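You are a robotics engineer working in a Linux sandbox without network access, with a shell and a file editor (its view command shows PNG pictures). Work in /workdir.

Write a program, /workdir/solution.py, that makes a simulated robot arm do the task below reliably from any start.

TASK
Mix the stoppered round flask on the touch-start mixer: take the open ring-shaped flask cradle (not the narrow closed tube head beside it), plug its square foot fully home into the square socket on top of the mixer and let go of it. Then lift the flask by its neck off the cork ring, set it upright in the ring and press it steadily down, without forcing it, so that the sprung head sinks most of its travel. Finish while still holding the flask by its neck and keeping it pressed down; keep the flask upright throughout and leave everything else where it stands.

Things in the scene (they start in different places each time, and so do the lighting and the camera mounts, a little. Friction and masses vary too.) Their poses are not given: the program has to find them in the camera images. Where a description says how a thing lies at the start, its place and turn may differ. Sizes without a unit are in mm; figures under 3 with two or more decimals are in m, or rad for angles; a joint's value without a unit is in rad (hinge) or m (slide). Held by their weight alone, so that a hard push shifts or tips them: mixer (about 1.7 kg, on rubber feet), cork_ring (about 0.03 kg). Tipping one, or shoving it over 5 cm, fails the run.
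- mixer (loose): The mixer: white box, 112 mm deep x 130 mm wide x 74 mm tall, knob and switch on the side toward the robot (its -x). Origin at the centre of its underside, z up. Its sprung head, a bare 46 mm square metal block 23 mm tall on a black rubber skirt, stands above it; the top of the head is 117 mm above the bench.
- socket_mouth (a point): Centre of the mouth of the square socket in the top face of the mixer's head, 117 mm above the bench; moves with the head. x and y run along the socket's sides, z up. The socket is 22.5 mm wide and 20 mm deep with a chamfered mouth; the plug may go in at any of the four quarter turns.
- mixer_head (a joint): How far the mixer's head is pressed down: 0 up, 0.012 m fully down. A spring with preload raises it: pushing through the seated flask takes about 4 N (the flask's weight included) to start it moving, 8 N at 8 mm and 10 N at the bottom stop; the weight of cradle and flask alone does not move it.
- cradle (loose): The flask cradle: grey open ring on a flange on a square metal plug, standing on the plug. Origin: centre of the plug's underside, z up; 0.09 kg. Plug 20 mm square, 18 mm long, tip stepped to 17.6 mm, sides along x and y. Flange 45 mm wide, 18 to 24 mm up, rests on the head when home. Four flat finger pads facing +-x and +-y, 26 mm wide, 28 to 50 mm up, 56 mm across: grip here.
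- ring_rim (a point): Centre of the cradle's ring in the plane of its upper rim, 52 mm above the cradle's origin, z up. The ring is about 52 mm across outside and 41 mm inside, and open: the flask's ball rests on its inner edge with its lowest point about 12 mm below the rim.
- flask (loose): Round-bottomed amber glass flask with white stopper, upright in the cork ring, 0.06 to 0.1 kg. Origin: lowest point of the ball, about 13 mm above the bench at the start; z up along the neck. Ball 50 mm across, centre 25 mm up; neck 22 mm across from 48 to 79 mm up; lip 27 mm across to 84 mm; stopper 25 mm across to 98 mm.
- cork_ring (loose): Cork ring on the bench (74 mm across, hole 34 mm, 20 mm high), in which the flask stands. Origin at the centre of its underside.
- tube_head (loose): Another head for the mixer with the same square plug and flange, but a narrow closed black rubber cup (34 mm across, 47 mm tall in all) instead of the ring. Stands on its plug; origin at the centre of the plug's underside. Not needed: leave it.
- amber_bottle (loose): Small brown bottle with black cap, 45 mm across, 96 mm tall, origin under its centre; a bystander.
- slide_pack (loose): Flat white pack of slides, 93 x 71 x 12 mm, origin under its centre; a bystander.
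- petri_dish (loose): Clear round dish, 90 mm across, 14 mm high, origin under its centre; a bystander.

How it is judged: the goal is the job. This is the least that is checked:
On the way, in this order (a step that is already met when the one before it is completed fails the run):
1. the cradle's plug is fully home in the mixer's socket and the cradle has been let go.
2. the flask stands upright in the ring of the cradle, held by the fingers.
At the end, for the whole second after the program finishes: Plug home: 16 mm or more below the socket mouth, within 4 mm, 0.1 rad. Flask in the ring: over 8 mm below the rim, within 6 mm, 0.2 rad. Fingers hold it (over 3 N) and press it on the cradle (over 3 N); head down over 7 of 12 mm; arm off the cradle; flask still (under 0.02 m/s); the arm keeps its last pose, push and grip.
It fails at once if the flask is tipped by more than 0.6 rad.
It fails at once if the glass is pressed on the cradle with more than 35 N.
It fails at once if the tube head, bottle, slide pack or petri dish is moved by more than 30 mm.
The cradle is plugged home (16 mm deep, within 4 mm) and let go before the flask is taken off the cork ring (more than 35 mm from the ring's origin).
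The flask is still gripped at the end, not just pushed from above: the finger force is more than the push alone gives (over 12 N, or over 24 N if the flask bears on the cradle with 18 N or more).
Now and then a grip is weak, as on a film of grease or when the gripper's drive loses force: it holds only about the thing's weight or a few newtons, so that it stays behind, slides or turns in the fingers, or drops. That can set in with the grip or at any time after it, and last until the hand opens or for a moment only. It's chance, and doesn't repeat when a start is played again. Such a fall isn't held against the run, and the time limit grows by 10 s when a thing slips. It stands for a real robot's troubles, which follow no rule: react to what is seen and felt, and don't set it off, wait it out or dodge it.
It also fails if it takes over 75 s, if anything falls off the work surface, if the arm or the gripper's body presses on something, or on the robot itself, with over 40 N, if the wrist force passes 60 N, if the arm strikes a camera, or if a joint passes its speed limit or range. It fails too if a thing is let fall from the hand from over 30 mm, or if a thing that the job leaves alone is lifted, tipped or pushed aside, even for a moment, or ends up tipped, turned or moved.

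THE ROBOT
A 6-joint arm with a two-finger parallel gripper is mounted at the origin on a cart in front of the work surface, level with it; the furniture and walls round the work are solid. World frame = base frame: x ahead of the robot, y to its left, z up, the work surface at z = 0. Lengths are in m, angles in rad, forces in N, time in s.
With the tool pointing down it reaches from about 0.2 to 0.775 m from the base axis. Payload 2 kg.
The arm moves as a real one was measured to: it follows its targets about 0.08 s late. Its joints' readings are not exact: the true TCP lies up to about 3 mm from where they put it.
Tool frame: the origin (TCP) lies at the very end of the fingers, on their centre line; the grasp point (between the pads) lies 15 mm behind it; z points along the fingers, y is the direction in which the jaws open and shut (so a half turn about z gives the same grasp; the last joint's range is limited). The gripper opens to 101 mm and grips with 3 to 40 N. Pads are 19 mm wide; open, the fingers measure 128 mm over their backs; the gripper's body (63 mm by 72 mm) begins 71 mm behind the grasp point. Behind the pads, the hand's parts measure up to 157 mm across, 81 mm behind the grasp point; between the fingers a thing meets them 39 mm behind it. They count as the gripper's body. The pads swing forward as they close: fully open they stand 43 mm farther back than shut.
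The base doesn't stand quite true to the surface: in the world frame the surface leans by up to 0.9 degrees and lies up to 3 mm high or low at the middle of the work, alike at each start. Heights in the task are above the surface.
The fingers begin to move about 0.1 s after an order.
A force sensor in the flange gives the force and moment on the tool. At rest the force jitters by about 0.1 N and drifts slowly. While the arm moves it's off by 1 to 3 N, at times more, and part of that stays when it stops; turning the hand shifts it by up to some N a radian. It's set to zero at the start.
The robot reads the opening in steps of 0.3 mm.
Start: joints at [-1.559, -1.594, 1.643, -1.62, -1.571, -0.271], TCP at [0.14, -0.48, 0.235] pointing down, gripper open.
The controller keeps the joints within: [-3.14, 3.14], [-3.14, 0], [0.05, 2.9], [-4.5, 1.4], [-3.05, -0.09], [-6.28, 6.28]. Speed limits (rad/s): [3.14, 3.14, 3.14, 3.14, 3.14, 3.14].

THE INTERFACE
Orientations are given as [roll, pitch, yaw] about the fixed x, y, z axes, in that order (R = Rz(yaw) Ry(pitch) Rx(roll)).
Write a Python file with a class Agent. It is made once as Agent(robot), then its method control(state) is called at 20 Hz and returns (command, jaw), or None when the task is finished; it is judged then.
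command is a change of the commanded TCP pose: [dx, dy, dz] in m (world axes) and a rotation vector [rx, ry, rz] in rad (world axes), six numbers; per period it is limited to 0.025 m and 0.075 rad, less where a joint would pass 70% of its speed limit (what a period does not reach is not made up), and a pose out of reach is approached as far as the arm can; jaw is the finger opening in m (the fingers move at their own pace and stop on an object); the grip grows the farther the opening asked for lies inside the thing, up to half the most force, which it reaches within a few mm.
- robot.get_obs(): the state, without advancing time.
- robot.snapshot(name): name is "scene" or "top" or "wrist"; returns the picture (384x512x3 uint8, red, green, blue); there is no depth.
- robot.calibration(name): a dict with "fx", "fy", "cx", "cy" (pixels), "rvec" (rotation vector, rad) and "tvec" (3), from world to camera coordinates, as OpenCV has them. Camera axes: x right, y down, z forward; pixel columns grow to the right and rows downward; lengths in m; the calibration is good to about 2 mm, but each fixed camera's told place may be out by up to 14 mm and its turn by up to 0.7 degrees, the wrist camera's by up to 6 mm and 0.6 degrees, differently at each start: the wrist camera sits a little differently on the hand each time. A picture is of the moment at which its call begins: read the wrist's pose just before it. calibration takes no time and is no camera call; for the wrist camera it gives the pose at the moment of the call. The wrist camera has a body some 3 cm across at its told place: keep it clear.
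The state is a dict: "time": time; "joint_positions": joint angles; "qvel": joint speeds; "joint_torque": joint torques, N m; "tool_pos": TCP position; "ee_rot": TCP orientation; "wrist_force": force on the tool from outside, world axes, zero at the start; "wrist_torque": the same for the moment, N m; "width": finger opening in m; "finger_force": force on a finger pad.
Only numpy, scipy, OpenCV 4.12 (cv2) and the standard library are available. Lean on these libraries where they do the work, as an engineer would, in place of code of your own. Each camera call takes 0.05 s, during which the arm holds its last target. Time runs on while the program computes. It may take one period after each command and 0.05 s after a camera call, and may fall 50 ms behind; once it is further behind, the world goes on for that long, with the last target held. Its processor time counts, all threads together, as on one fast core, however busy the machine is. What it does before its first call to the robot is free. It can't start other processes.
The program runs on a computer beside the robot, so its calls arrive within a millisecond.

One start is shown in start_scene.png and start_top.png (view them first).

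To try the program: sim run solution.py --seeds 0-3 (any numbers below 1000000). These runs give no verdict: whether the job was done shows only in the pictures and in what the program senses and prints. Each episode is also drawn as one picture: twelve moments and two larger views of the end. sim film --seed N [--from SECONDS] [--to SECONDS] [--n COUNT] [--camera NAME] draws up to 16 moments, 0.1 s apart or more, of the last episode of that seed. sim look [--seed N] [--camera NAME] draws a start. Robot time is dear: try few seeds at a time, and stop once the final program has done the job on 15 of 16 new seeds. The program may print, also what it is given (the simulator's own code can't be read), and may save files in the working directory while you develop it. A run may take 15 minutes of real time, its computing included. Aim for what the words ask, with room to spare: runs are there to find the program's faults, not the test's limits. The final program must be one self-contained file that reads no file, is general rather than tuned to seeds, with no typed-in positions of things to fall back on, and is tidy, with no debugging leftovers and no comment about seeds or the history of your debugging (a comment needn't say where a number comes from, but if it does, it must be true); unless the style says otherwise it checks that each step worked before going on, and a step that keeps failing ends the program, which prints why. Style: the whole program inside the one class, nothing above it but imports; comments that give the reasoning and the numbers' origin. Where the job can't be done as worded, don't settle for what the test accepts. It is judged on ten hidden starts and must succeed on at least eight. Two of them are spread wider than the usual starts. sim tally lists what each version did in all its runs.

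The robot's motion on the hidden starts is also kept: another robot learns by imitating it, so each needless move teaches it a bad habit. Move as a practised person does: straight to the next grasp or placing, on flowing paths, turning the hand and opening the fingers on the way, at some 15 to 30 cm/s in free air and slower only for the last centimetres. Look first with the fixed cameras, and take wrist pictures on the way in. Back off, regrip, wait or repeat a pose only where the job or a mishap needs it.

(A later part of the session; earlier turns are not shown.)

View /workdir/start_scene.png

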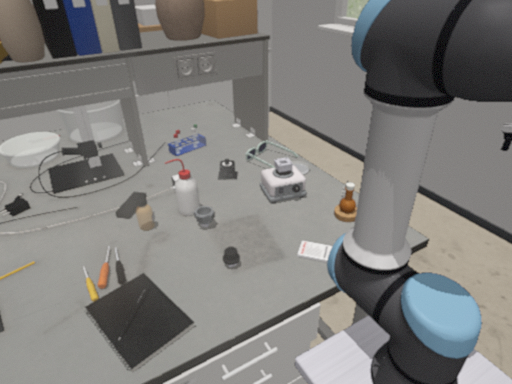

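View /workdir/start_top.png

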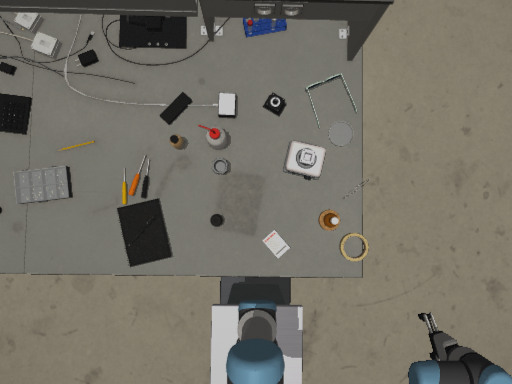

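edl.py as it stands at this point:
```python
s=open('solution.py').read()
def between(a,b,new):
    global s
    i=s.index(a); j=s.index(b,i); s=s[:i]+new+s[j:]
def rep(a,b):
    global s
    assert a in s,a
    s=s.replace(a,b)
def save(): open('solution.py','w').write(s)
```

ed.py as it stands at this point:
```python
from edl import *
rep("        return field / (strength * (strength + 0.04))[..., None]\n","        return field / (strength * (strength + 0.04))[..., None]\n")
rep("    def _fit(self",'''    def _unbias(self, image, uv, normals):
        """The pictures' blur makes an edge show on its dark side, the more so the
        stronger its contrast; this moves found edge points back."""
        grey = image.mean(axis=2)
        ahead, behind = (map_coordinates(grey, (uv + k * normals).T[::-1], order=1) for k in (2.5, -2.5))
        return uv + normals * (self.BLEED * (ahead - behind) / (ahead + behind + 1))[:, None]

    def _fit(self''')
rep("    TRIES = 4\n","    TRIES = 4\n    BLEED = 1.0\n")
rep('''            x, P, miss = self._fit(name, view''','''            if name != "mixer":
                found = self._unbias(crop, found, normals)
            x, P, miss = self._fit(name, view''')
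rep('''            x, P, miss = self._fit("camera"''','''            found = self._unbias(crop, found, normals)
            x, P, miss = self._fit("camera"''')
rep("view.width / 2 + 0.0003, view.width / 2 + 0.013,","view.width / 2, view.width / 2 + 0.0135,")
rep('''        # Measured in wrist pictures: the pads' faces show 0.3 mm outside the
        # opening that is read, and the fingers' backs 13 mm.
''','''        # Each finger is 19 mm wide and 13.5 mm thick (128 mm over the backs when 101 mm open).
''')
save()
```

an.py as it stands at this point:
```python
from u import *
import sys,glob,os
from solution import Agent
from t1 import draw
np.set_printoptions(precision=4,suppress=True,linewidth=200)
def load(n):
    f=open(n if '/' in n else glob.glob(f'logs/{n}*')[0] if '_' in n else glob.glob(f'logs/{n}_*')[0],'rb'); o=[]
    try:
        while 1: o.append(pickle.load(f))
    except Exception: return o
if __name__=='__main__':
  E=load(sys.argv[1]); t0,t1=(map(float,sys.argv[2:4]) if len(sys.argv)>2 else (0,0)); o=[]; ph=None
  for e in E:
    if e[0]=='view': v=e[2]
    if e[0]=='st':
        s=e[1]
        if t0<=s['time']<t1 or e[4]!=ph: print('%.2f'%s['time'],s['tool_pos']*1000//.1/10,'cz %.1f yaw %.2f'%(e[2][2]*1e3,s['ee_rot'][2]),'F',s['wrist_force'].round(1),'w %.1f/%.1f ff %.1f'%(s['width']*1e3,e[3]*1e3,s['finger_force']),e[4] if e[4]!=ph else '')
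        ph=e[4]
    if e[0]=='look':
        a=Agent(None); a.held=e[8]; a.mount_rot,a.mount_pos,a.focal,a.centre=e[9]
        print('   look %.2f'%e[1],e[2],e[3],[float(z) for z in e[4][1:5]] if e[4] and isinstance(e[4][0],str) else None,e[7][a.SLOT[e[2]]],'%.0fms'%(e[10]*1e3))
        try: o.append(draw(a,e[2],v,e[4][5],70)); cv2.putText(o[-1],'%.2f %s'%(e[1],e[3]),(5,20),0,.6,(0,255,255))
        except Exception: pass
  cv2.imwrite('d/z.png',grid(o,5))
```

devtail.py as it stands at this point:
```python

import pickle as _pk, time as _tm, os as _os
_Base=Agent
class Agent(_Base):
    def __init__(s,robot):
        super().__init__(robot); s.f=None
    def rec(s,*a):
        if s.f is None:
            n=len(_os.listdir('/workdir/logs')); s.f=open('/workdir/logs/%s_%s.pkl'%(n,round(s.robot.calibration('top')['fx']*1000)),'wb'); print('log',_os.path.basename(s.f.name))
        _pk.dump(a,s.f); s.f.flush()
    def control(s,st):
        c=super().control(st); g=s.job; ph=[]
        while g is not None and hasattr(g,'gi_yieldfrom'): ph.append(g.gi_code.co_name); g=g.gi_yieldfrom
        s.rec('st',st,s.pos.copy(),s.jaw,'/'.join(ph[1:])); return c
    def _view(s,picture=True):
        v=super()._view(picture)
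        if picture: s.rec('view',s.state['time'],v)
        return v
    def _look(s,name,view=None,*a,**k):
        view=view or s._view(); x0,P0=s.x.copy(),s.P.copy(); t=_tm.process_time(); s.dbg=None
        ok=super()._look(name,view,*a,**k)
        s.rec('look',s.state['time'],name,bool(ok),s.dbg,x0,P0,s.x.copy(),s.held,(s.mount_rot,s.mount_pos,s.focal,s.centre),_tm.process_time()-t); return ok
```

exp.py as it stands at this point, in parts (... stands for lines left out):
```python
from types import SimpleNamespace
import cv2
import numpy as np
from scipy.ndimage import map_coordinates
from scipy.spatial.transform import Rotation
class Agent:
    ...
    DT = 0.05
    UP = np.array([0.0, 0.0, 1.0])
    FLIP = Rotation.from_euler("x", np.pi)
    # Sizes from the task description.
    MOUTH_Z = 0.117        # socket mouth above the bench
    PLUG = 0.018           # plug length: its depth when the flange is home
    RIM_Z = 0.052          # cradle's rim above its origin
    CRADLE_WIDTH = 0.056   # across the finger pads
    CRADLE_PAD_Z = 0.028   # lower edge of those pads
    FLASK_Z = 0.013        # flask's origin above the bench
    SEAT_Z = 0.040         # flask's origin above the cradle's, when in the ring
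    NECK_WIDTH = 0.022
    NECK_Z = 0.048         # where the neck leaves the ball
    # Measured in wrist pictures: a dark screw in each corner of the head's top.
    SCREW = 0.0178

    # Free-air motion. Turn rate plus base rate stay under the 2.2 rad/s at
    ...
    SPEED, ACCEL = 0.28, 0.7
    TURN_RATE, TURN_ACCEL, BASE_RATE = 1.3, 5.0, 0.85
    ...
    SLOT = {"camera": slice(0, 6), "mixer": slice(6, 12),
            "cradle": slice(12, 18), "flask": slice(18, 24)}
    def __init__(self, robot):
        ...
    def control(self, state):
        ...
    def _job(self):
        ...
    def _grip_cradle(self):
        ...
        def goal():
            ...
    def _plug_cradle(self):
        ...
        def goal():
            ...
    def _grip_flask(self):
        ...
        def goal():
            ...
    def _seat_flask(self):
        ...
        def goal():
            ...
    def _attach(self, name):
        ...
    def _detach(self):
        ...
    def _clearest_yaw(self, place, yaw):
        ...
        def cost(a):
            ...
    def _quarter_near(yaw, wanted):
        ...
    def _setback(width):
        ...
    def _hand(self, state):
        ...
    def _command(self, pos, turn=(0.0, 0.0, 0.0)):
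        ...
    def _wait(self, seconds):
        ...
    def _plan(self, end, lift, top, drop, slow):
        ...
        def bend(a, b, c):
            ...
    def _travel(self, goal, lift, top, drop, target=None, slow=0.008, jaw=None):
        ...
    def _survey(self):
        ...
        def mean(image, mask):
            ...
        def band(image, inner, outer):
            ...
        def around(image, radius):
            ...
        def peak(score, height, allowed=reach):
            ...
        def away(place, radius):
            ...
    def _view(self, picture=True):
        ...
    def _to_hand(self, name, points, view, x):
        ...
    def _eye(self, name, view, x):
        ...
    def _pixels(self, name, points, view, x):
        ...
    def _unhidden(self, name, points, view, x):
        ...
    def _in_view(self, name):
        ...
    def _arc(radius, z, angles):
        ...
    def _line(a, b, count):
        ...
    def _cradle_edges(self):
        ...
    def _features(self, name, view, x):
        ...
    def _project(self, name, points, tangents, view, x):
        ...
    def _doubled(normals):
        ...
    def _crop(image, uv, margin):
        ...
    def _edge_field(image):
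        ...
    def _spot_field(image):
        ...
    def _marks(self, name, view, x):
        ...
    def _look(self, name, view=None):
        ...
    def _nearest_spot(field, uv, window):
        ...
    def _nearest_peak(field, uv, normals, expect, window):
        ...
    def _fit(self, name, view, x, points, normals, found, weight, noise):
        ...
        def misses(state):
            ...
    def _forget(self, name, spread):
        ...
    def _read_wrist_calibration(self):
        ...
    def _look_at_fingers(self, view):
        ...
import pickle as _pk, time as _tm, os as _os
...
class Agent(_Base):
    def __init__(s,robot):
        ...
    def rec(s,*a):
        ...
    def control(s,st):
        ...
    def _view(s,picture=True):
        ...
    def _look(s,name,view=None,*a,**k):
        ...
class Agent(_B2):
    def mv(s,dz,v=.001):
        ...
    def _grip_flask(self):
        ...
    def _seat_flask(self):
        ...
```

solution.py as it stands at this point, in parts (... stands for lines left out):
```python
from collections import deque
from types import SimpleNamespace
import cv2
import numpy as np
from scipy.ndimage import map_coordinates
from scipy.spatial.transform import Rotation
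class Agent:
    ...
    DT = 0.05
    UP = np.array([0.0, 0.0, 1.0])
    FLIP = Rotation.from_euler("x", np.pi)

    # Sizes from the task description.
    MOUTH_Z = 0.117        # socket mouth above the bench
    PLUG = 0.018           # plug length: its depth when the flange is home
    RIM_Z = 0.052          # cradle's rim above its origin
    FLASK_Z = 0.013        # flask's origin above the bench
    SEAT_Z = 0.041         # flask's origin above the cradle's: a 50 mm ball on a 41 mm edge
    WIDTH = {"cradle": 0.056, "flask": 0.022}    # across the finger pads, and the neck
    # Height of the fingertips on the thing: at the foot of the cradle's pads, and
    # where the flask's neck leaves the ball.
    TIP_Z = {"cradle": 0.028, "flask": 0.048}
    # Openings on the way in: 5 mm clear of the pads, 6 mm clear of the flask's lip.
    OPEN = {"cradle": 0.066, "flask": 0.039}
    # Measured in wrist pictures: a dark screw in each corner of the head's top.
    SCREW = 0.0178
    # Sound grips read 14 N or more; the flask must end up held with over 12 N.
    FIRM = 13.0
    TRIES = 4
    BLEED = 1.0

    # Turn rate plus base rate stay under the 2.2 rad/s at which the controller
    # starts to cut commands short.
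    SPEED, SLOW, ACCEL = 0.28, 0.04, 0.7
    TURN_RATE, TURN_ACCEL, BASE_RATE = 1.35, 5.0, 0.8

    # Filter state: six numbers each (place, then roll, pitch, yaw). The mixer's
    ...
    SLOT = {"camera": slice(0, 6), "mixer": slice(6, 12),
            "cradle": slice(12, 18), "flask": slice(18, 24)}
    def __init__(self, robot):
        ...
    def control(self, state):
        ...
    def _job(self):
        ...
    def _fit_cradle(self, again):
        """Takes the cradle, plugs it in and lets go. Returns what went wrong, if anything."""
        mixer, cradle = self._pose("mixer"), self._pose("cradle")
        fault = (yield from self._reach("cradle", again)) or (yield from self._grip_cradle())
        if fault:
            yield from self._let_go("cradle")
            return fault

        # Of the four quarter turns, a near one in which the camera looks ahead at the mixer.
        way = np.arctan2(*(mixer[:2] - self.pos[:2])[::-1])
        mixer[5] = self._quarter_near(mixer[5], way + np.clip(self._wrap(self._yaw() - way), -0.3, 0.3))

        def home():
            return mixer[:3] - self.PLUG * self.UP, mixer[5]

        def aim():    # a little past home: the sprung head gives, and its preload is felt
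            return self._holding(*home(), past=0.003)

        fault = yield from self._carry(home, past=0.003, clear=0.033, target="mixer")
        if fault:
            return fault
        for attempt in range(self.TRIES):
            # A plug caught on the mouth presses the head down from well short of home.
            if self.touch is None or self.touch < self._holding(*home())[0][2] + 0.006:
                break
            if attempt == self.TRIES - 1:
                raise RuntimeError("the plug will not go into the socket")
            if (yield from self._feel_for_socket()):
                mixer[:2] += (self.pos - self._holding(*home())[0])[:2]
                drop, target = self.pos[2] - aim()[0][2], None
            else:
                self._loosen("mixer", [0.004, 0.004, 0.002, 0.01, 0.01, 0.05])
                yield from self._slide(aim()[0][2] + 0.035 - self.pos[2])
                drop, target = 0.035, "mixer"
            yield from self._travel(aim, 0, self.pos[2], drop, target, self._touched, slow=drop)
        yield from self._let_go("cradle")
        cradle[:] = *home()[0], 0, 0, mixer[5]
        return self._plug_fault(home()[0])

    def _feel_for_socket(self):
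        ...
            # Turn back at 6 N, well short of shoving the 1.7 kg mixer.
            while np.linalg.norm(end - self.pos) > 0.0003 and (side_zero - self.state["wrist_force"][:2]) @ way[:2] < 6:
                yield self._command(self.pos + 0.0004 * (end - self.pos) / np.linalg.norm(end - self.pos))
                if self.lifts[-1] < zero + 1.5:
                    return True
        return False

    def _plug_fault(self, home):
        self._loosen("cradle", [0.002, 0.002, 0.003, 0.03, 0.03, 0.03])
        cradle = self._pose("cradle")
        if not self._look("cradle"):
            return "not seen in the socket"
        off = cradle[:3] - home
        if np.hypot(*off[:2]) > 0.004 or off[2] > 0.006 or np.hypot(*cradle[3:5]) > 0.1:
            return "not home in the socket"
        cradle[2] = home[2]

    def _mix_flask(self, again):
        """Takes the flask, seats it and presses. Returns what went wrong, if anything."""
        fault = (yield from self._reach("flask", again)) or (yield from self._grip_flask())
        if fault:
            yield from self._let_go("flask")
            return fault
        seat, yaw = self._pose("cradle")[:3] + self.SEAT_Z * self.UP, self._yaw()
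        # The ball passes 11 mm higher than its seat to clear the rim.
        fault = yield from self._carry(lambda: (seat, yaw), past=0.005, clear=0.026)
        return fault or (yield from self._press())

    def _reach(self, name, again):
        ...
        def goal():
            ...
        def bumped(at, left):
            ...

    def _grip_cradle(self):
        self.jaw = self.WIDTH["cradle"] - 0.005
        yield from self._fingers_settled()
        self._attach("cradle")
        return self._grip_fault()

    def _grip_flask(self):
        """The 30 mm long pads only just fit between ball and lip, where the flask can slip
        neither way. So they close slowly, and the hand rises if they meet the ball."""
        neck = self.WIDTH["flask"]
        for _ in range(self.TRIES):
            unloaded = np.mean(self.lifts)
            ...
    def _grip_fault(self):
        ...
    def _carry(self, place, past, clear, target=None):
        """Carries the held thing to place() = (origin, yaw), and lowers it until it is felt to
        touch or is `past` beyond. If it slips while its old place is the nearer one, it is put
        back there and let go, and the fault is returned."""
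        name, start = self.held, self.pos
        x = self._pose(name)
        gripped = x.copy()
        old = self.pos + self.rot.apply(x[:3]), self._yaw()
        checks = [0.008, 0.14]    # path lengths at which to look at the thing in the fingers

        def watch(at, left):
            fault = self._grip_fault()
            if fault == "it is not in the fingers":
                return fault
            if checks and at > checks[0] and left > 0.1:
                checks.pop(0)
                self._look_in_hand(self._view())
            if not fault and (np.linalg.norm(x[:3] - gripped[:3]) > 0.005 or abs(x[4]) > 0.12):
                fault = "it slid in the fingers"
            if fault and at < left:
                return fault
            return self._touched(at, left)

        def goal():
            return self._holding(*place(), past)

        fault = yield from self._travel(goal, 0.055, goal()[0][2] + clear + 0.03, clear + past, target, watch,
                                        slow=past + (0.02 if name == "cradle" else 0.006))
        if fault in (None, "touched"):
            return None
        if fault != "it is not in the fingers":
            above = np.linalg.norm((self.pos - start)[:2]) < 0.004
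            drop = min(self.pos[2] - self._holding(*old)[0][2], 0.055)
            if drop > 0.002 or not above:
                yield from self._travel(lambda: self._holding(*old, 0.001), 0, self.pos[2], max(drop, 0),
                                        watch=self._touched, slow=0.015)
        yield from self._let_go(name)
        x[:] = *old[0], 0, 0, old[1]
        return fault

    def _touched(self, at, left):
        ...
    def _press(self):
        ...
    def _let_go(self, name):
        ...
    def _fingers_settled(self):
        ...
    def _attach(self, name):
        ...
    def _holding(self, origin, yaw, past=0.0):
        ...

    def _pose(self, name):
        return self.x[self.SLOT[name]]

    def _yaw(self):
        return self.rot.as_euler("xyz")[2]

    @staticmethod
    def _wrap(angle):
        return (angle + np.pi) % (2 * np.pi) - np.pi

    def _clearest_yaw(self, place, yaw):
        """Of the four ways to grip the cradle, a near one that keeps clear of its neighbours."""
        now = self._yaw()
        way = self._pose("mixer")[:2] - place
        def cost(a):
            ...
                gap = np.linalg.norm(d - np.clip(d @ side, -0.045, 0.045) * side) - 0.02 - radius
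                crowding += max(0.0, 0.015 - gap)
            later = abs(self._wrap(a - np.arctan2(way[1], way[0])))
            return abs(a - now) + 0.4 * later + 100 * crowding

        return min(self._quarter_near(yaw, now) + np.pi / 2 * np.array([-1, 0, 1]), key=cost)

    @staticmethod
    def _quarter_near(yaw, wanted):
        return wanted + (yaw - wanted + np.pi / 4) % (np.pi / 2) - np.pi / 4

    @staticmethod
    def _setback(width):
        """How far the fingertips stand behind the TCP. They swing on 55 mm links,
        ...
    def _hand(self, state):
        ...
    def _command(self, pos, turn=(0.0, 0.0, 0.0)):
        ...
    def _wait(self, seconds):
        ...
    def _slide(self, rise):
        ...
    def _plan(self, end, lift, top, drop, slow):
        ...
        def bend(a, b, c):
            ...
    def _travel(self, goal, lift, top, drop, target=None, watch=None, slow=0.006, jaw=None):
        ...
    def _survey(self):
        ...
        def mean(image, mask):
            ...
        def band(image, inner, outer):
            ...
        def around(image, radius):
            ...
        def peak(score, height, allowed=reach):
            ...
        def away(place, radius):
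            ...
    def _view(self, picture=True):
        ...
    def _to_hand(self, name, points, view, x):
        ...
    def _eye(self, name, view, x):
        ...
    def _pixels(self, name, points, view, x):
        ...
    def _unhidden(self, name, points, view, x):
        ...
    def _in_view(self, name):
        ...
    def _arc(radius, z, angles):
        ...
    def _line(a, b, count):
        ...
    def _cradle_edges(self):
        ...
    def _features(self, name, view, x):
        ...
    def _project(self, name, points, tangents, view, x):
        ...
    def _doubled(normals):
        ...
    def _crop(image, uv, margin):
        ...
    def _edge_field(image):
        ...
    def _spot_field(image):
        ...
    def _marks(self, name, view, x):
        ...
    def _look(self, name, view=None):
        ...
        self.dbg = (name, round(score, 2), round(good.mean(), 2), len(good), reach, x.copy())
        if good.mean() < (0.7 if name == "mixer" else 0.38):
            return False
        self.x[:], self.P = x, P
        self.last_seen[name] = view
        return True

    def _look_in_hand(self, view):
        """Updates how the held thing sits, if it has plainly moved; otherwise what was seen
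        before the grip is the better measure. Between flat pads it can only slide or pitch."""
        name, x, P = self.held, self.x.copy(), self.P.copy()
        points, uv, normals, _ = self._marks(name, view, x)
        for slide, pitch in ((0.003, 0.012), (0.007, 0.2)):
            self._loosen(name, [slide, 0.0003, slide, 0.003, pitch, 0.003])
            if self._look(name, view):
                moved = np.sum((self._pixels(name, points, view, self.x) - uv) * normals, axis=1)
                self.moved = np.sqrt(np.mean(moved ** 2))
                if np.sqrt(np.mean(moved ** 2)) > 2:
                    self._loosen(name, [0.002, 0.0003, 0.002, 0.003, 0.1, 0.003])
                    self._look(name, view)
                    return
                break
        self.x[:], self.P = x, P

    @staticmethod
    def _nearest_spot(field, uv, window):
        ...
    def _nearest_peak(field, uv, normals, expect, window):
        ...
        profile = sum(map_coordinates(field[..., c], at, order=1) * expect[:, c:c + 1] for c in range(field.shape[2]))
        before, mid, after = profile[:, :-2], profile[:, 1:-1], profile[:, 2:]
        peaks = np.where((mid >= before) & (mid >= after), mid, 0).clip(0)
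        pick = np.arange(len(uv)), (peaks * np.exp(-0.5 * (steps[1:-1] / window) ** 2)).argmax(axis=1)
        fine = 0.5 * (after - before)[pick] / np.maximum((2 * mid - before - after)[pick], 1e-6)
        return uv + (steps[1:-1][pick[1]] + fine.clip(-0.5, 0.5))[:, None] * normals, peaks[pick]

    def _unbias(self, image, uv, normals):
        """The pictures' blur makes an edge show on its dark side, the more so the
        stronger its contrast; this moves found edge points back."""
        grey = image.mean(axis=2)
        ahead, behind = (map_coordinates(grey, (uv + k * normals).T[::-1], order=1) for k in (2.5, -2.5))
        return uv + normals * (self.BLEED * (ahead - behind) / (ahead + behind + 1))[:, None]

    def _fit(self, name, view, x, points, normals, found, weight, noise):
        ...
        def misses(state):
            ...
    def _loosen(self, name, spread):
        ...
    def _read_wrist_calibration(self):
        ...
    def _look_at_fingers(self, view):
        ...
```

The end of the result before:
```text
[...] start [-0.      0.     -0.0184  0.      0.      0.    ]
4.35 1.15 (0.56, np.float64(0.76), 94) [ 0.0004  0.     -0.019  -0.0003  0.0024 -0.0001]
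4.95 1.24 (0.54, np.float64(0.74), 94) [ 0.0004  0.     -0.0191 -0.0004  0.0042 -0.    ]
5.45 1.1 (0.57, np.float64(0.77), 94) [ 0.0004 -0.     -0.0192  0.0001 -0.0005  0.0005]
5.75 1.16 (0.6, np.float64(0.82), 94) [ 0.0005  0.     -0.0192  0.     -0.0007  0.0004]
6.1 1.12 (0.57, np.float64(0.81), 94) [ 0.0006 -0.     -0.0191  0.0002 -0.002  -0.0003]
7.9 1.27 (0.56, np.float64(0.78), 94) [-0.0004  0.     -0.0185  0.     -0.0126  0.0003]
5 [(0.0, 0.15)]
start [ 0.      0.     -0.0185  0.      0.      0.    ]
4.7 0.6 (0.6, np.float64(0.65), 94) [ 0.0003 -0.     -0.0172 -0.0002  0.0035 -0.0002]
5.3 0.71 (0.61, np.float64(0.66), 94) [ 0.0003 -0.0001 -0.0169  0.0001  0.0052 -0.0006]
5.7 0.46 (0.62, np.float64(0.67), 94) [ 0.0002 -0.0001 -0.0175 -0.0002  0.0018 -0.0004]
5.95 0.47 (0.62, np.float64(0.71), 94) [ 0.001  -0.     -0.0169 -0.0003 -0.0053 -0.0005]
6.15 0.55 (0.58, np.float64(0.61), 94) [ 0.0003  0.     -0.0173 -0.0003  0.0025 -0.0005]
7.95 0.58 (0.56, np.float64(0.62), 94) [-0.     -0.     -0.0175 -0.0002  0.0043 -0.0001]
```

```bash
cd /workdir; cat > ed.py <<'E'
from edl import *
rep("    BLEED = 1.0\n","")
rep("self.BLEED * (ahead","1.1 * (ahead")
rep("    def _unbias(self, image","    @staticmethod\n    def _unbias(image")
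rep('''stronger its contrast; this moves found edge points back."""''','''stronger its contrast. This moves found edge points back; with 1.1 px at full
        contrast the fingers measure as stated."""''')
rep("0.01225","0.0119"); rep("0.0131","0.0127"); rep("0.0208","0.021"); rep("0.0256","0.0255"); rep("(0.0275, ","(0.0277, ")
between("    def _plug_fault","    def _mix_flask",'''    def _plug_fault(self):
        """Checks in a picture that the released cradle stands where it should."""
        view, x, P = self._view(), self.x.copy(), self.P.copy()
        self._loosen("cradle", [0.003, 0.003, 0.005, 0.02, 0.02, 0.02])
        if not self._look("cradle", view):
            return "not seen in the socket"
        # The plug's play in the socket makes 2 px; a plug caught on the mouth, 10 px.
        if self._pixels_moved("cradle", view, x) > 4:
            return "not home in the socket"
        self.x[:], self.P = x, P

''')
rep("self._plug_fault(home()[0])","self._plug_fault()")
between("        points, uv, normals, _ = self._marks(name, view, x)\n        for slide","        for slide","")
between("                moved = np.sum","                    self._loosen(name, [0.002",'''                if self._pixels_moved(name, view, x) > 2:
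''')
rep("    def _look_in_hand",'''    def _pixels_moved(self, name, view, before):
        """How far the thing's edges have moved in the picture since the filter's state `before`."""
        points, uv, normals, _ = self._marks(name, view, before)
        moved = np.sum((self._pixels(name, points, view, self.x) - uv) * normals, axis=1)
        return np.sqrt(np.mean(moved ** 2))

    def _look_in_hand''')
save()
E
python3 ed.py
python3 - <<'E'
s=open('/workdir/devtail.py').read()
s=s.replace("'/'.join(ph[1:])); return c","""'/'.join(ph[1:]))
        if c is None: s.rec('end',_Base._view(s),s.x.copy(),s.P.copy(),s.held,getattr(s,'touch',None),getattr(s,'unloaded',None),(s.mount_rot,s.mount_pos,s.focal,s.centre))
        return c
    def _touched(s,at,left):
        r=super()._touched(at,left)
        if r: s.rec('touch',s.state['time'],s.held,s.touch,s.x.copy())
        return r
    def _pixels_moved(s,*a):
        r=super()._pixels_moved(*a); s.rec('moved',s.state['time'],a[0],r); return r""")
open('/workdir/devtail.py','w').write(s)
E
cat > sm.py <<'E'
from an import *
from scipy.optimize import least_squares
o=[]
for n in sys.argv[1:]:
    E=load(n); S=[e for e in E if e[0]=='st']; L=[e for e in E if e[0]=='look']
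    r=f"{n}: T {S[-1][1]['time']:.1f} looks {len(L)} fail {[(round(e[1],1),e[2]) for e in L if not e[3]]} ming "+' '.join('%s %.2f'%(k[0],min([e[4][2] for e in L if e[2]==k and e[3]]+[9])) for k in ('cradle','mixer','flask'))
    r+=' moved '+' '.join('%s%.1f'%(e[2][0],e[3]) for e in E if e[0]=='moved')+'\n    '
    for e in E:
        if e[0]=='touch':
            x=e[4]; r+=' touch %s %+.1f'%(e[2],1e3*(e[3]-(x[8]-.018-x[14] if e[2]=='cradle' else x[14]+.041-x[20])))
    g=[e for e in S if '_grip_flask' in e[4]]
    if g: r+=' | grip %.2fs rise %.1f w %.1f ff %.1f peakF %.1f'%(len(g)*.05,1e3*(g[-1][2][2]-g[0][2][2]),g[-1][1]['width']*1e3,g[-1][1]['finger_force'],max(e[1]['wrist_force'][2] for e in g))
    if any('feel' in e[4] for e in S): r+=' FEEL'
    if E[-1][0]=='end' and E[-1][4]=='flask':
        _,v,x,P,held,touch,unl,cal=E[-1]; a=Agent(None); a.mount_rot,a.mount_pos,a.focal,a.centre=cal; a.held=held; st=S[-1][1]
        f=a._spot_field(v.image)[...,0]; pts=a._features('mixer',v,x)[0]; pts=pts[np.argsort(a._to_hand('mixer',pts,v,x)[:,0])[-2:]]
        from scipy.ndimage import map_coordinates as mc
        ds=np.arange(-.002,.016,.0001); sc=[max(mc(f,(a._pixels('mixer',pts-[0,0,d],v,x)+[k,0]).T[::-1],order=3).mean() for k in (-1,0,1)) for d in ds]
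        r+=' | end F %.1f ff %.1f w %.1f sunk %.1f vis %.1f (%.2f)'%(st['wrist_force'][2]-np.median(unl),st['finger_force'],st['width']*1e3,1e3*(touch-st['tool_pos'][2]),1e3*ds[np.argmax(sc)],max(sc))
        o.append(crop(v.image,a._pixels('flask',np.array([[0,0,.035]]),v,x)[0],90,380)); cv2.putText(o[-1],n,(5,20),0,.6,(0,255,255))
    print(r)
if o: cv2.imwrite('d/z2.png',grid(o,4))
E
cat > go.sh <<'E'
cat solution.py devtail.py > dev.py; mkdir -p logs; sim run dev.py --seeds $1 | grep -v "drawn\|printed" | sed 's/(forces.*limit)//' | tee d/last.txt; python3 sm.py $(grep -o 'log [0-9]*_[0-9a-f]*' d/last.txt | cut -c5-)
E
sed -i "s/round(s.robot.calibration('top')\['fx'\]\*1000)/_os.urandom(2).hex()/" devtail.py
bash go.sh 2,4,6,7 || true
```

```text
seed 2: ran (14.5 s)
  peaks : {'wrist_N': 8.4, 'joint_speed': 0.31}
    log 7_327d.pkl
seed 4: ran (14.0 s)
  peaks : {'wrist_N': 8.24, 'joint_speed': 0.48}
    log 6_d4f7.pkl
seed 6: ran (13.2 s)
  peaks : {'wrist_N': 8.18, 'joint_speed': 0.37}
    log 9_4220.pkl
seed 7: ran (15.55 s)
  peaks : {'wrist_N': 8.16, 'joint_speed': 0.38}
    log 8_facf.pkl
    10.6 s, flask: the grip is weak
4 run
7_327d: T 13.2 looks 17 fail [] ming c 0.61 m 1.00 f 0.70 moved c0.5 c0.4 c0.5 c0.6 c0.5 c0.5 f0.4 f0.2
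     touch cradle -0.1 touch flask -1.6 | grip 0.65s rise 0.1 w 21.6 ff 15.8 peakF 1.8 | end F 9.3 ff 16.2 w 21.6 sunk 10.5 vis 7.2 (0.62)
6_d4f7: T 12.7 looks 17 fail [] ming c 0.68 m 1.00 f 0.82 moved c1.5 c1.6 c1.5 c1.5 c1.5 c0.9 f0.9 f1.1
     touch cradle +1.1 touch flask -1.5 | grip 0.65s rise 0.7 w 21.3 ff 15.5 peakF 4.3 | end F 9.3 ff 16.5 w 21.3 sunk 10.5 vis 10.4 (0.43)
9_4220: T 11.8 looks 19 fail [] ming c 0.64 m 1.00 f 0.86 moved c1.0 c1.0 c1.0 c1.1 c1.0 c0.8 f0.3 f0.3
     touch cradle +0.3 touch flask -1.6 | grip 0.65s rise 0.6 w 21.3 ff 15.9 peakF 3.1 | end F 9.1 ff 16.6 w 21.3 sunk 10.7 vis 9.5 (0.52)
8_facf: T 14.2 looks 17 fail [] ming c 0.60 m 1.00 f 0.77 moved c1.2 c1.2 c1.2 c1.3 c1.3 c0.9 f0.7 f0.7
     touch cradle +2.7 touch flask +0.2 | grip 1.35s rise -0.0 w 21.6 ff 15.4 peakF 2.8 | end F 8.4 ff 15.6 w 21.6 sunk 10.4 vis 9.4 (0.72)
```

```bash
cd /workdir; python3 an.py 8 9.4 11.8 | tail -62; python3 an.py 7 11.9 14 | tail -30
```

View /workdir/d/z2.png

```text
   look 6.05 mixer True [0.53, 1.0, 8.0, 31.0] [ 0.6932 -0.0963  0.118  -0.0013 -0.0008 -0.2784] 44ms
   look 6.30 cradle True [0.48, 0.79, 95.0, 17.0] [-0.0016  0.0001 -0.0216 -0.0006  0.011   0.0001] 40ms
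   look 6.30 mixer True [0.63, 1.0, 8.0, 7.0] [ 0.693  -0.0961  0.1183 -0.0031  0.0005 -0.2807] 20ms
   look 6.60 cradle True [0.46, 0.81, 95.0, 17.0] [-0.0016 -0.     -0.0217 -0.0003  0.0095 -0.0003] 44ms
   look 6.60 mixer True [0.57, 1.0, 4.0, 6.0] [ 0.6929 -0.0959  0.1185 -0.0048 -0.0004 -0.2809] 20ms
7.35 [692.9 -96.  120.7] cz 117.8 yaw -0.28 F [-1.6  1.6  4.5] w 55.7/66.0 ff 21.5 _fit_cradle/_let_go/_fingers_settled
   look 7.55 cradle True [0.52, 0.79, 112.0, 27.0] [ 0.6913 -0.0958  0.1004 -0.0085  0.0148 -0.2871] 76ms
7.55 [692.9 -95.9 117.8] cz 119.5 yaw -0.28 F [-1.9  0.8  0.5] w 65.6/66.0 ff 0.0 _mix_flask/_reach/_travel
   look 8.80 flask True [0.66, 0.87, 60.0, 20.0] [ 0.4699 -0.1764  0.0123 -0.0064 -0.007   0.0066] 40ms
   look 9.00 flask True [0.5, 0.77, 70.0, 8.0] [ 0.4699 -0.1763  0.0123 -0.0071 -0.0044  0.0606] 44ms
9.40 [ 469.7 -176.3   70.4] cz 62.1 yaw -0.28 F [-2.   1.4 -0.4] w 38.9/39.0 ff 0.0 
9.45 [ 469.6 -176.3   66. ] cz 60.1 yaw -0.28 F [-2.7  1.  -0.2] w 38.9/39.0 ff 0.0 
9.50 [ 469.7 -176.3   63.1] cz 59.2 yaw -0.28 F [-2.2  0.9  0.5] w 38.9/39.0 ff 0.0 
9.55 [ 469.7 -176.3   61. ] cz 58.5 yaw -0.28 F [-1.5  1.8  0.1] w 38.9/39.0 ff 0.0 
9.60 [ 469.7 -176.3   59.7] cz 58.5 yaw -0.28 F [-1.9  2.1  0.6] w 38.9/39.0 ff 0.0 
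9.65 [ 469.7 -176.3   58.8] cz 58.5 yaw -0.28 F [-2.   1.1  0.6] w 38.9/29.0 ff 0.0 _mix_flask/_grip_flask/_wait
9.70 [ 469.7 -176.3   58.5] cz 58.5 yaw -0.28 F [-1.6  0.9  0.8] w 38.9/27.5 ff 0.0 _mix_flask/_grip_flask
9.75 [ 469.8 -176.3   58.4] cz 58.5 yaw -0.28 F [-1.9  1.1  0.8] w 38.9/26.0 ff 0.0 
9.80 [ 469.8 -176.4   58.4] cz 58.5 yaw -0.28 F [-1.8  0.7  0.5] w 34.1/24.5 ff 0.0 
9.85 [ 469.8 -176.4   58.4] cz 58.5 yaw -0.28 F [-1.8  0.9  0.6] w 28.1/23.0 ff 0.0 
9.90 [ 469.8 -176.4   58.4] cz 58.5 yaw -0.28 F [-1.7  0.9  0.6] w 26.1/21.5 ff 0.0 
9.95 [ 469.8 -176.4   58.5] cz 58.5 yaw -0.28 F [-1.9  1.   0.9] w 24.4/20.0 ff 0.0 
10.00 [ 469.8 -176.4   58.5] cz 58.5 yaw -0.28 F [-2.   1.3  1.4] w 23.0/18.5 ff 1.3 
10.05 [ 469.9 -176.4   58.6] cz 58.5 yaw -0.28 F [-1.5  1.3  2.6] w 22.2/17.0 ff 6.6 
10.10 [ 469.9 -176.4   58.6] cz 58.5 yaw -0.28 F [-1.9  1.5  2.7] w 21.6/15.5 ff 15.4 
10.15 [ 469.9 -176.4   58.6] cz 58.5 yaw -0.28 F [-2.   1.3  2.4] w 21.6/15.5 ff 15.4 _mix_flask/_grip_flask/_fingers_settled
10.20 [ 469.9 -176.4   58.6] cz 58.5 yaw -0.28 F [-1.9  1.3  2.5] w 21.6/15.5 ff 15.4 
10.25 [ 469.8 -176.4   58.5] cz 58.5 yaw -0.28 F [-1.8  1.4  0. ] w 21.9/15.5 ff 9.5 
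10.30 [ 469.8 -176.3   58.5] cz 58.5 yaw -0.28 F [-1.6  1.1  0.3] w 21.9/15.5 ff 5.8 
10.35 [ 469.8 -176.3   58.5] cz 58.5 yaw -0.28 F [-1.7  1.4  0.2] w 22.2/39.0 ff 5.1 _mix_flask/_let_go/_fingers_settled
10.40 [ 469.8 -176.3   58.5] cz 58.5 yaw -0.28 F [-1.7  1.   0.3] w 22.2/39.0 ff 4.9 
10.45 [ 469.8 -176.3   58.5] cz 58.5 yaw -0.28 F [-1.7  1.1  0.4] w 22.2/39.0 ff 4.9 
10.50 [ 469.8 -176.3   58.5] cz 58.5 yaw -0.28 F [-1.8  1.1  0.6] w 27.0/39.0 ff 0.0 
10.55 [ 469.8 -176.4   58.5] cz 58.5 yaw -0.28 F [-1.8  1.   0.7] w 33.5/39.0 ff 0.0 
   look 10.60 flask True [0.58, 0.96, 68.0, 36.0] [ 0.4706 -0.1764  0.0123 -0.0022  0.0005 -0.281 ] 44ms
10.60 [ 469.8 -176.4   58.5] cz 58.5 yaw -0.28 F [-1.7  1.1  0.5] w 38.6/39.0 ff 0.0 _mix_flask/_reach/_travel
10.70 [ 469.9 -176.3   58.5] cz 58.5 yaw -0.28 F [-2.1  1.3  0.3] w 38.9/29.0 ff 0.0 _mix_flask/_grip_flask/_wait
10.75 [ 470.2 -176.4   58.5] cz 58.5 yaw -0.28 F [-2.1  1.1  0.3] w 38.9/27.5 ff 0.0 _mix_flask/_grip_flask
10.80 [ 470.5 -176.4   58.5] cz 58.5 yaw -0.28 F [-2.2  1.   0.3] w 38.9/26.0 ff 0.0 
10.85 [ 470.6 -176.4   58.5] cz 58.5 yaw -0.28 F [-1.9  1.4  0.3] w 34.1/24.5 ff 0.0 
10.90 [ 470.6 -176.4   58.4] cz 58.5 yaw -0.28 F [-1.8  1.3  0.5] w 28.1/23.0 ff 0.0 
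10.95 [ 470.6 -176.4   58.4] cz 58.5 yaw -0.28 F [-1.9  1.2  0.4] w 26.1/21.5 ff 0.0 
11.00 [ 470.6 -176.4   58.4] cz 58.5 yaw -0.28 F [-1.8  1.4  0.2] w 24.4/20.0 ff 0.0 
11.05 [ 470.6 -176.4   58.5] cz 58.5 yaw -0.28 F [-1.9  1.3  1.2] w 23.0/18.5 ff 1.4 
11.10 [ 470.7 -176.5   58.6] cz 58.5 yaw -0.28 F [-2.   1.4  2.5] w 22.2/17.0 ff 6.7 
11.15 [ 470.7 -176.5   58.6] cz 58.5 yaw -0.28 F [-1.9  1.5  2.8] w 21.6/15.5 ff 15.4 
11.20 [ 470.7 -176.5   58.6] cz 58.5 yaw -0.28 F [-2.   1.4  2.6] w 21.6/15.5 ff 15.4 _mix_flask/_grip_flask/_fingers_settled
11.25 [ 470.7 -176.5   58.6] cz 58.5 yaw -0.28 F [-2.1  1.6  2.5] w 21.6/15.5 ff 15.4 
11.30 [ 470.7 -176.5   58.6] cz 58.5 yaw -0.28 F [-2.1  1.5  2.5] w 21.6/15.5 ff 15.4 
11.35 [ 470.7 -176.5   58.6] cz 60.3 yaw -0.28 F [-2.1  1.4  2.6] w 21.6/15.5 ff 15.4 _mix_flask/_carry/_travel
11.40 [ 470.6 -176.4   58.7] cz 63.8 yaw -0.28 F [-1.6  1.2  0.2] w 21.6/15.5 ff 15.3 
11.45 [ 470.4 -176.3   59.6] cz 69.0 yaw -0.28 F [-1.7  0.9 -1.4] w 21.6/15.5 ff 15.2 
   look 11.50 flask True [0.55, 0.91, 43.0, 16.0] [-0.0003  0.0001 -0.0465 -0.0005  0.0059  0.    ] 44ms
11.50 [ 470.3 -176.3   62.2] cz 76.0 yaw -0.28 F [-1.4  1.1 -2. ] w 21.6/15.5 ff 15.2 
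11.60 [ 470.6 -176.5   68.8] cz 84.8 yaw -0.28 F [-1.4  0.3 -1.9] w 21.6/15.5 ff 15.2 
11.65 [ 470.3 -176.2   73.1] cz 95.3 yaw -0.28 F [-1.7  1.8 -2.8] w 21.6/15.5 ff 15.2 
11.70 [ 470.2 -176.2   80.5] cz 107.5 yaw -0.28 F [-2.   1.2 -1.7] w 21.6/15.5 ff 15.2 
11.75 [ 470.3 -176.3   90. ] cz 121.5 yaw -0.28 F [-2.3  0.2 -1.8] w 21.6/15.5 ff 15.2 
   look 12.10 flask True [0.57, 0.98, 43.0, 16.0] [-0.0002  0.0001 -0.0461 -0.0005  0.0076  0.    ] 36ms
13.50 [693.  -95.9 186.9] cz 183.0 yaw -0.28 F [-2.   1.3  4.2] w 21.6/15.5 ff 15.4 _mix_flask/_press/_slide
13.90 [693.2 -96.1 178.4] cz 176.7 yaw -0.28 F [-3.4  1.2  7.5] w 21.6/15.5 ff 15.6 _mix_flask/_press/_wait
14.20 [693.3 -96.1 177.5] cz 176.7 yaw -0.28 F [-2.8  1.2  7.9] w 21.6/15.5 ff 15.6 
9.95 [ 510.8 -203.8   59.2] cz 59.1 yaw -1.98 F [-0.2 -1.2  1. ] w 21.6/15.5 ff 15.8 _mix_flask/_grip_flask/_fingers_settled
10.10 [ 510.8 -203.8   59.2] cz 60.9 yaw -1.98 F [-0.3 -1.3  0.9] w 21.6/15.5 ff 15.8 _mix_flask/_carry/_travel
   look 10.25 flask True [0.67, 0.93, 41.0, 16.0] [-0.0004  0.     -0.0456 -0.0005  0.0068  0.    ] 36ms
   look 10.85 flask True [0.75, 0.95, 41.0, 16.0] [-0.0002  0.     -0.0457 -0.0004  0.0049  0.    ] 36ms
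11.90 [637.3  25.7 221.7] cz 208.0 yaw -1.98 F [-0.4 -0.2  0.4] w 21.6/15.5 ff 15.6 
11.95 [639.6  30.  217.1] cz 200.9 yaw -1.98 F [0.3 0.3 1.5] w 21.6/15.5 ff 15.6 
12.00 [640.8  31.9 211.2] cz 195.9 yaw -1.98 F [-0.1 -1.   0.3] w 21.6/15.5 ff 15.6 
12.05 [641.   32.4 204.4] cz 192.5 yaw -1.98 F [-0.4 -0.8 -1.1] w 21.6/15.5 ff 15.6 
12.10 [640.9  32.5 198.5] cz 190.5 yaw -1.98 F [-0.8 -0.4 -1.9] w 21.6/15.5 ff 15.6 
12.15 [640.8  32.5 194.2] cz 188.5 yaw -1.98 F [-0.3 -0.2 -1.5] w 21.6/15.5 ff 15.6 
12.20 [640.8  32.4 191.3] cz 186.5 yaw -1.98 F [-0.4 -1.4 -0.8] w 21.6/15.5 ff 15.6 
12.25 [640.9  32.4 189.2] cz 184.5 yaw -1.98 F [-0.2 -1.  -0.8] w 21.6/15.5 ff 15.6 
12.30 [640.9  32.4 187.3] cz 182.5 yaw -1.98 F [-0.3 -0.9 -0.3] w 21.6/15.5 ff 15.6 
12.35 [641.   32.4 185.3] cz 181.7 yaw -1.98 F [-0.4 -0.5  0.2] w 21.6/15.5 ff 15.6 
12.40 [641.   32.5 183.6] cz 180.7 yaw -1.98 F [-1.5  0.4  4.2] w 21.6/15.5 ff 15.9 _mix_flask/_press/_slide
12.45 [641.1  32.5 182.5] cz 179.7 yaw -1.98 F [-1.5  0.   4.5] w 21.6/15.5 ff 15.9 
12.50 [641.1  32.5 181.5] cz 178.7 yaw -1.98 F [-1.5 -0.6  4.6] w 21.6/15.5 ff 16.0 
12.55 [641.1  32.5 180.6] cz 177.7 yaw -1.98 F [-1.8 -0.4  5.3] w 21.6/15.5 ff 16.0 
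12.60 [641.1  32.5 179.6] cz 176.7 yaw -1.98 F [-2.3 -0.4  5.5] w 21.6/15.5 ff 16.0 
12.65 [641.2  32.5 178.7] cz 175.7 yaw -1.98 F [-2.3 -0.3  6.7] w 21.6/15.5 ff 16.0 
12.70 [641.2  32.5 177.8] cz 174.7 yaw -1.98 F [-2.2 -0.7  7.5] w 21.6/15.5 ff 16.1 
12.75 [641.2  32.5 176.8] cz 173.7 yaw -1.98 F [-1.9  0.2  7.5] w 21.6/15.5 ff 16.1 
12.80 [641.2  32.5 175.8] cz 173.2 yaw -1.98 F [-2.2  0.4  7.8] w 21.6/15.5 ff 16.1 
12.85 [641.2  32.5 174.9] cz 173.2 yaw -1.98 F [-2.7  0.2  8.7] w 21.6/15.5 ff 16.2 _mix_flask/_press/_wait
12.90 [641.2  32.5 174.2] cz 173.2 yaw -1.98 F [-2.5  0.1  8.2] w 21.6/15.5 ff 16.2 
12.95 [641.2  32.5 174. ] cz 173.2 yaw -1.98 F [-2.2 -0.5  8.6] w 21.6/15.5 ff 16.2 
13.00 [641.2  32.5 173.9] cz 173.2 yaw -1.98 F [-2.2 -0.3  8.6] w 21.6/15.5 ff 16.2 
13.05 [641.3  32.5 173.9] cz 173.2 yaw -1.98 F [-2.4  0.   8.5] w 21.6/15.5 ff 16.2 
13.10 [641.3  32.5 173.9] cz 173.2 yaw -1.98 F [-2.5 -0.1  8.7] w 21.6/15.5 ff 16.2 
13.15 [641.3  32.5 173.9] cz 173.2 yaw -1.98 F [-2.3 -0.1  8.5] w 21.6/15.5 ff 16.2
```

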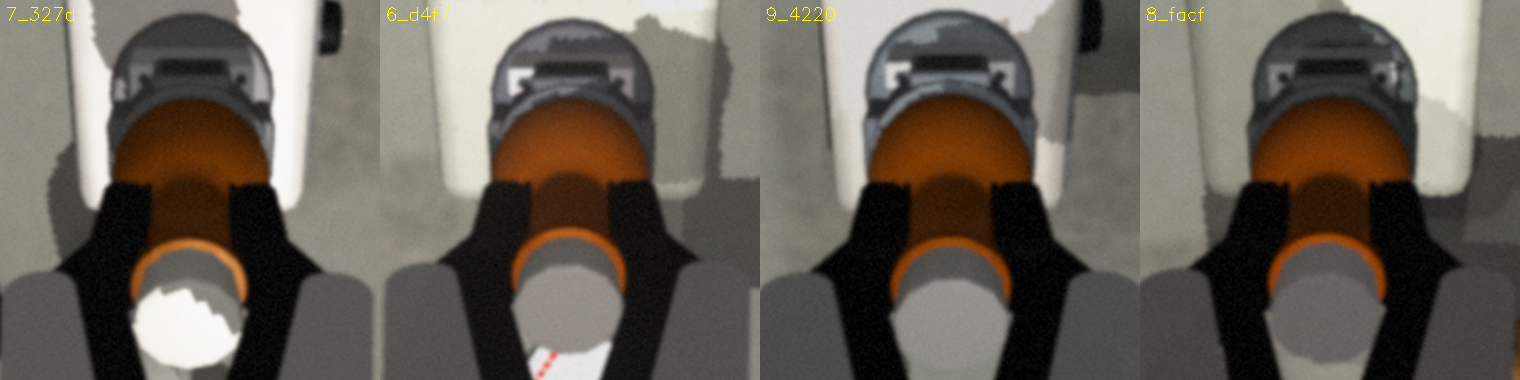

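```bash
cd /workdir; cat > t7.py <<'E'
from an import *
for n in sys.argv[1:]:
    E=load(n); x=None; Z=[]; last=None
    for e in E:
        if e[0]=='view': v=e[2]
        if e[0]=='look' and e[2]=='cradle' and not e[8] and x is None: print('    pre',round(e[1],2),e[7][12:18], v.pos)
        if e[0]=='look' and e[8]==e[2]=='cradle':
            a=Agent(None); a.held=e[8]; a.mount_rot,a.mount_pos,a.focal,a.centre=e[9]
            if x is None: x=e[5].copy()
            a.x[:]=x; a.P=e[6].copy(); a._loosen('cradle',[.003,.0003,.003,.003,.003,.003]); ok=a._look('cradle',v); Z.append(a.x[[12,14]]*1e3)
        if e[0]=='touch' and e[2]=='cradle': print(n,'assumed',x[[12,14]]*1e3,'inhand',np.mean(Z,0).round(2),np.std(Z,0).round(2),'z by touch %.1f'%(1e3*(e[4][8]-.018-e[3])))
E
python3 t7.py 6 7 8 9
```

```text
    pre 2.8 [ 0.5561  0.1832 -0.0015 -0.0013  0.0017  0.6432] [0.4979 0.1028 0.1916]
    pre 3.1 [ 0.5561  0.1836 -0.0024 -0.0046  0.0044 -0.9227] [0.5367 0.1557 0.1598]
    pre 3.3 [ 0.5564  0.1832 -0.0024 -0.0049  0.0044 -0.9266] [0.5514 0.176  0.1246]
    pre 3.45 [ 0.5567  0.183  -0.0028 -0.0045  0.0035 -0.9273] [0.5556 0.1823 0.0958]
6 assumed [ -0.0219 -18.4417] inhand [ -0.01 -20.41] [0.15 0.23] z by touch -19.6
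    pre 3.15 [ 0.6193  0.24   -0.0013 -0.0041  0.0048  0.2112] [0.5792 0.1669 0.1898]
    pre 3.45 [ 0.6197  0.2409 -0.0021 -0.0067 -0.0014 -1.3688] [0.6068 0.2168 0.1559]
    pre 3.75 [ 0.6197  0.2401 -0.0032 -0.0072 -0.0029 -1.3702] [0.6194 0.2397 0.0921]
7 assumed [ -0.0018 -18.4614] inhand [ -0.37 -19.55] [0.21 0.25] z by touch -18.4
    pre 2.7 [ 0.4756  0.1886  0.0038 -0.0003 -0.0042 -0.315 ] [0.4365 0.1026 0.1924]
    pre 3.2 [ 0.4763  0.1906 -0.0011 -0.0039 -0.0107 -0.3269] [0.4657 0.1685 0.1546]
    pre 3.65 [ 0.4769  0.1911 -0.003  -0.0057 -0.0124 -0.3335] [0.476  0.19   0.0895]
8 assumed [ -0.0517 -18.4621] inhand [ -1.01 -21.27] [0.16 0.17] z by touch -21.2
    pre 2.65 [0.5523 0.1367 0.0016 0.0017 0.0047 0.0576] [0.4989 0.052  0.1914]
    pre 2.95 [ 0.5531  0.1375 -0.001  -0.0056 -0.001  -1.5264] [0.5348 0.1085 0.1607]
    pre 3.15 [ 0.553   0.1377 -0.0017 -0.0063 -0.0008 -1.5286] [0.5485 0.1297 0.1252]
    pre 3.3 [ 0.5529  0.1377 -0.0024 -0.0061 -0.0011 -1.5275] [0.5526 0.1362 0.0957]
9 assumed [ -0.0023 -18.4563] inhand [ -0.37 -20.21] [0.05 0.09] z by touch -18.8
```

```bash
cd /workdir; cat > ed.py <<'E'
from edl import *
between("    def _look_in_hand","    @staticmethod\n    def _nearest_spot",'''    def _look_in_hand(self, view):
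        """Measures how the held thing sits: between flat pads it can only slide or pitch."""
        name, x = self.held, self._pose(self.held)
        for slide, pitch in ((0.004, 0.04), (0.008, 0.24)):
            self._loosen(name, [slide, 0.0003, slide, 0.003, pitch, 0.003])
            if self._look(name, view):
                break
        # A slight pitch looks just like a slide, and is far less likely.
        if abs(x[4]) < 0.06:
            x[4] = 0
            self._loosen(name, [0.002, 0.0003, 0.002, 0.003, 0.003, 0.003])
            self._look(name, view)

''')
rep("SEAT_Z = 0.041         # flask's origin above the cradle's: a 50 mm ball on a 41 mm edge","SEAT_Z = 0.040         # flask's origin above the cradle's, when in the ring")
rep("checks = [0.008, 0.14]","checks = [0.016, 0.12]")
between('''        if fault != "it is not in the fingers":\n            above''','''        yield from self._let_go(name)\n        x[:] = *old''','''        if fault != "it is not in the fingers":
            self._look_in_hand(self._view())
            gap = self._holding(*old)[0] - self.pos
            if np.linalg.norm(gap) > 0.006:
                yield from self._travel(
                    lambda: self._holding(*old, 0.002), 0, self.pos[2], np.clip(-gap[2], 0, 0.055), slow=0.015,
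                    watch=lambda at, left: self._grip_fault() == "it is not in the fingers" or self._touched(at, left))
''')
save()
E
python3 ed.py; sed -i 's/x\[14\]+.041/x[14]+.040/' sm.py; bash go.sh 8-19
```

```text
seed 8: ran (25.35 s)
  peaks : {'wrist_N': 9.86, 'joint_speed': 0.24}
    log 12_258b.pkl
    13.8 s, flask: the grip is weak
    17.2 s, flask: the grip is weak
seed 9: ran (14.85 s)
  peaks : {'wrist_N': 8.94, 'joint_speed': 0.31}
    log 13_f986.pkl
seed 10: ran (13.4 s, 0.05 s of it while the program computed)
  peaks : {'wrist_N': 8.48, 'joint_speed': 0.35}
    log 10_514e.pkl
seed 11: ran (14.65 s)
  peaks : {'wrist_N': 7.88, 'joint_speed': 0.27}
    log 11_61a8.pkl
seed 12: ran (15.8 s)
  peaks : {'wrist_N': 8.97, 'joint_speed': 0.41}
    log 14_b322.pkl
seed 13: ran (14.5 s)
  peaks : {'wrist_N': 8.16, 'joint_speed': 0.3}
    log 15_02e3.pkl
seed 14: ran (13.9 s)
  peaks : {'wrist_N': 8.24, 'joint_speed': 0.41}
    log 16_12e3.pkl
seed 15: ran (14.6 s)
  peaks : {'wrist_N': 8.6, 'joint_speed': 0.47}
    log 17_e586.pkl
seed 16: ran (15.15 s)
  peaks : {'wrist_N': 8.84, 'joint_speed': 0.39}
    log 18_d3e8.pkl
seed 17: ran (14.5 s)
  peaks : {'wrist_N': 8.19, 'joint_speed': 0.4}
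    log 19_c5ff.pkl
seed 18: ran (15.0 s)
  peaks : {'wrist_N': 9.54, 'joint_speed': 0.36}
    log 20_d45b.pkl
seed 19: ran (17.9 s)
  peaks : {'wrist_N': 6.55, 'joint_speed': 0.39}
    log 21_1e31.pkl
    9.9 s, cradle: not seen in the socket
    13.9 s, cradle: not seen in the socket
    15.3 s, cradle: cannot make out the cradle
    16.6 s, cradle: cannot make out the cradle
    Stopped at 16.6 s: gave up on the cradle after 4 tries: cannot make out the cradle
12 run
12_258b: T 24.0 looks 31 fail [(17.5, 'flask')] ming c 0.74 m 1.00 f 0.46 moved c2.1
     touch cradle +12.8 touch cradle -2.0 touch flask -1.5 touch flask +0.2 touch flask -0.1 | grip 4.25s rise 126.2 w 21.6 ff 14.6 peakF 3.5 FEEL | end F 9.3 ff 15.0 w 21.6 sunk 10.4 vis 11.3 (0.78)
13_f986: T 13.5 looks 24 fail [] ming c 0.70 m 1.00 f 0.61 moved c1.4
     touch cradle +14.1 touch cradle -2.1 touch flask -0.9 | grip 0.65s rise 0.0 w 21.3 ff 15.8 peakF 2.4 FEEL | end F 9.1 ff 16.4 w 21.3 sunk 10.6 vis 14.3 (0.69)
10_514e: T 12.1 looks 24 fail [] ming c 0.57 m 1.00 f 0.80 moved c1.4
     touch cradle -1.4 touch flask -0.1 | grip 0.65s rise 0.0 w 21.3 ff 15.9 peakF 2.5 | end F 9.4 ff 16.4 w 21.3 sunk 10.4 vis 9.5 (0.66)
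11_61a8: T 13.3 looks 24 fail [(5.7, 'mixer')] ming c 0.66 m 0.88 f 0.50 moved c1.2
     touch cradle +17.5 touch cradle -1.3 touch flask +1.8 | grip 0.65s rise 0.1 w 21.6 ff 15.7 peakF 2.2 FEEL | end F 9.1 ff 16.2 w 21.6 sunk 10.7 vis 9.6 (0.67)
14_b322: T 14.4 looks 27 fail [] ming c 0.74 m 1.00 f 0.79 moved c1.4
     touch cradle -1.4 touch flask -0.4 | grip 0.65s rise 0.2 w 21.3 ff 15.8 peakF 3.2 | end F 9.7 ff 16.5 w 21.3 sunk 10.6 vis 9.0 (0.38)
15_02e3: T 13.2 looks 24 fail [] ming c 0.66 m 1.00 f 0.80 moved c1.5
     touch cradle -2.1 touch flask +1.4 | grip 0.65s rise 0.1 w 21.3 ff 15.6 peakF 3.2 | end F 9.4 ff 16.2 w 21.3 sunk 10.5 vis 8.4 (0.63)
16_12e3: T 12.6 looks 25 fail [] ming c 0.69 m 1.00 f 0.76 moved c1.5
     touch cradle -1.7 touch flask +1.6 | grip 0.65s rise 0.3 w 21.6 ff 15.4 peakF 1.6 | end F 9.1 ff 15.8 w 21.6 sunk 10.5 vis 11.1 (0.66)
17_e586: T 13.2 looks 24 fail [(5.6, 'mixer'), (5.8, 'mixer')] ming c 0.55 m 1.00 f 0.44 moved c0.7
     touch cradle +15.7 touch cradle +0.2 touch flask +1.3 | grip 0.65s rise 1.6 w 21.3 ff 15.9 peakF 3.8 FEEL | end F 9.7 ff 17.0 w 21.3 sunk 10.6 vis 8.9 (0.73)
18_d3e8: T 13.8 looks 25 fail [] ming c 0.64 m 1.00 f 0.77 moved c0.8
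     touch cradle +0.0 touch flask -0.0 | grip 0.65s rise 0.4 w 21.3 ff 15.8 peakF 3.1 | end F 9.6 ff 16.6 w 21.3 sunk 9.7 vis 8.8 (0.63)
19_c5ff: T 13.2 looks 23 fail [] ming c 0.67 m 1.00 f 0.91 moved c1.3
     touch cradle -0.7 touch flask -0.3 | grip 0.70s rise 1.2 w 21.6 ff 14.1 peakF 6.6 | end F 8.9 ff 15.7 w 21.3 sunk 10.4 vis 8.8 (0.50)
20_d45b: T 13.7 looks 25 fail [] ming c 0.62 m 1.00 f 0.60 moved c2.0
     touch cradle +12.2 touch flask -0.5 | grip 0.70s rise 0.0 w 21.6 ff 14.3 peakF 1.3 FEEL | end F 10.0 ff 14.4 w 21.6 sunk 10.6 vis 14.7 (0.74)
21_1e31: T 16.6 looks 64 fail [(5.7, 'mixer'), (6.0, 'mixer'), (9.1, 'mixer'), (9.2, 'mixer'), (9.2, 'mixer'), (9.3, 'mixer'), (9.4, 'mixer'), (9.6, 'mixer'), (9.7, 'mixer'), (9.9, 'cradle'), (9.9, 'cradle'), (9.9, 'cradle'), (10.6, 'cradle'), (10.7, 'cradle'), (12.6, 'cradle'), (12.6, 'cradle'), (12.6, 'cradle'), (13.9, 'cradle'), (13.9, 'cradle'), (13.9, 'cradle'), (14.4, 'cradle'), (14.8, 'cradle'), (14.9, 'cradle'), (15.0, 'cradle'), (15.1, 'cradle'), (15.2, 'cradle'), (15.3, 'cradle'), (15.3, 'cradle'), (15.9, 'cradle'), (16.1, 'cradle'), (16.1, 'cradle'), (16.2, 'cradle'), (16.4, 'cradle'), (16.4, 'cradle')] ming c 0.38 m 0.83 f 9.00 moved 
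     touch cradle +20.1 FEEL
```

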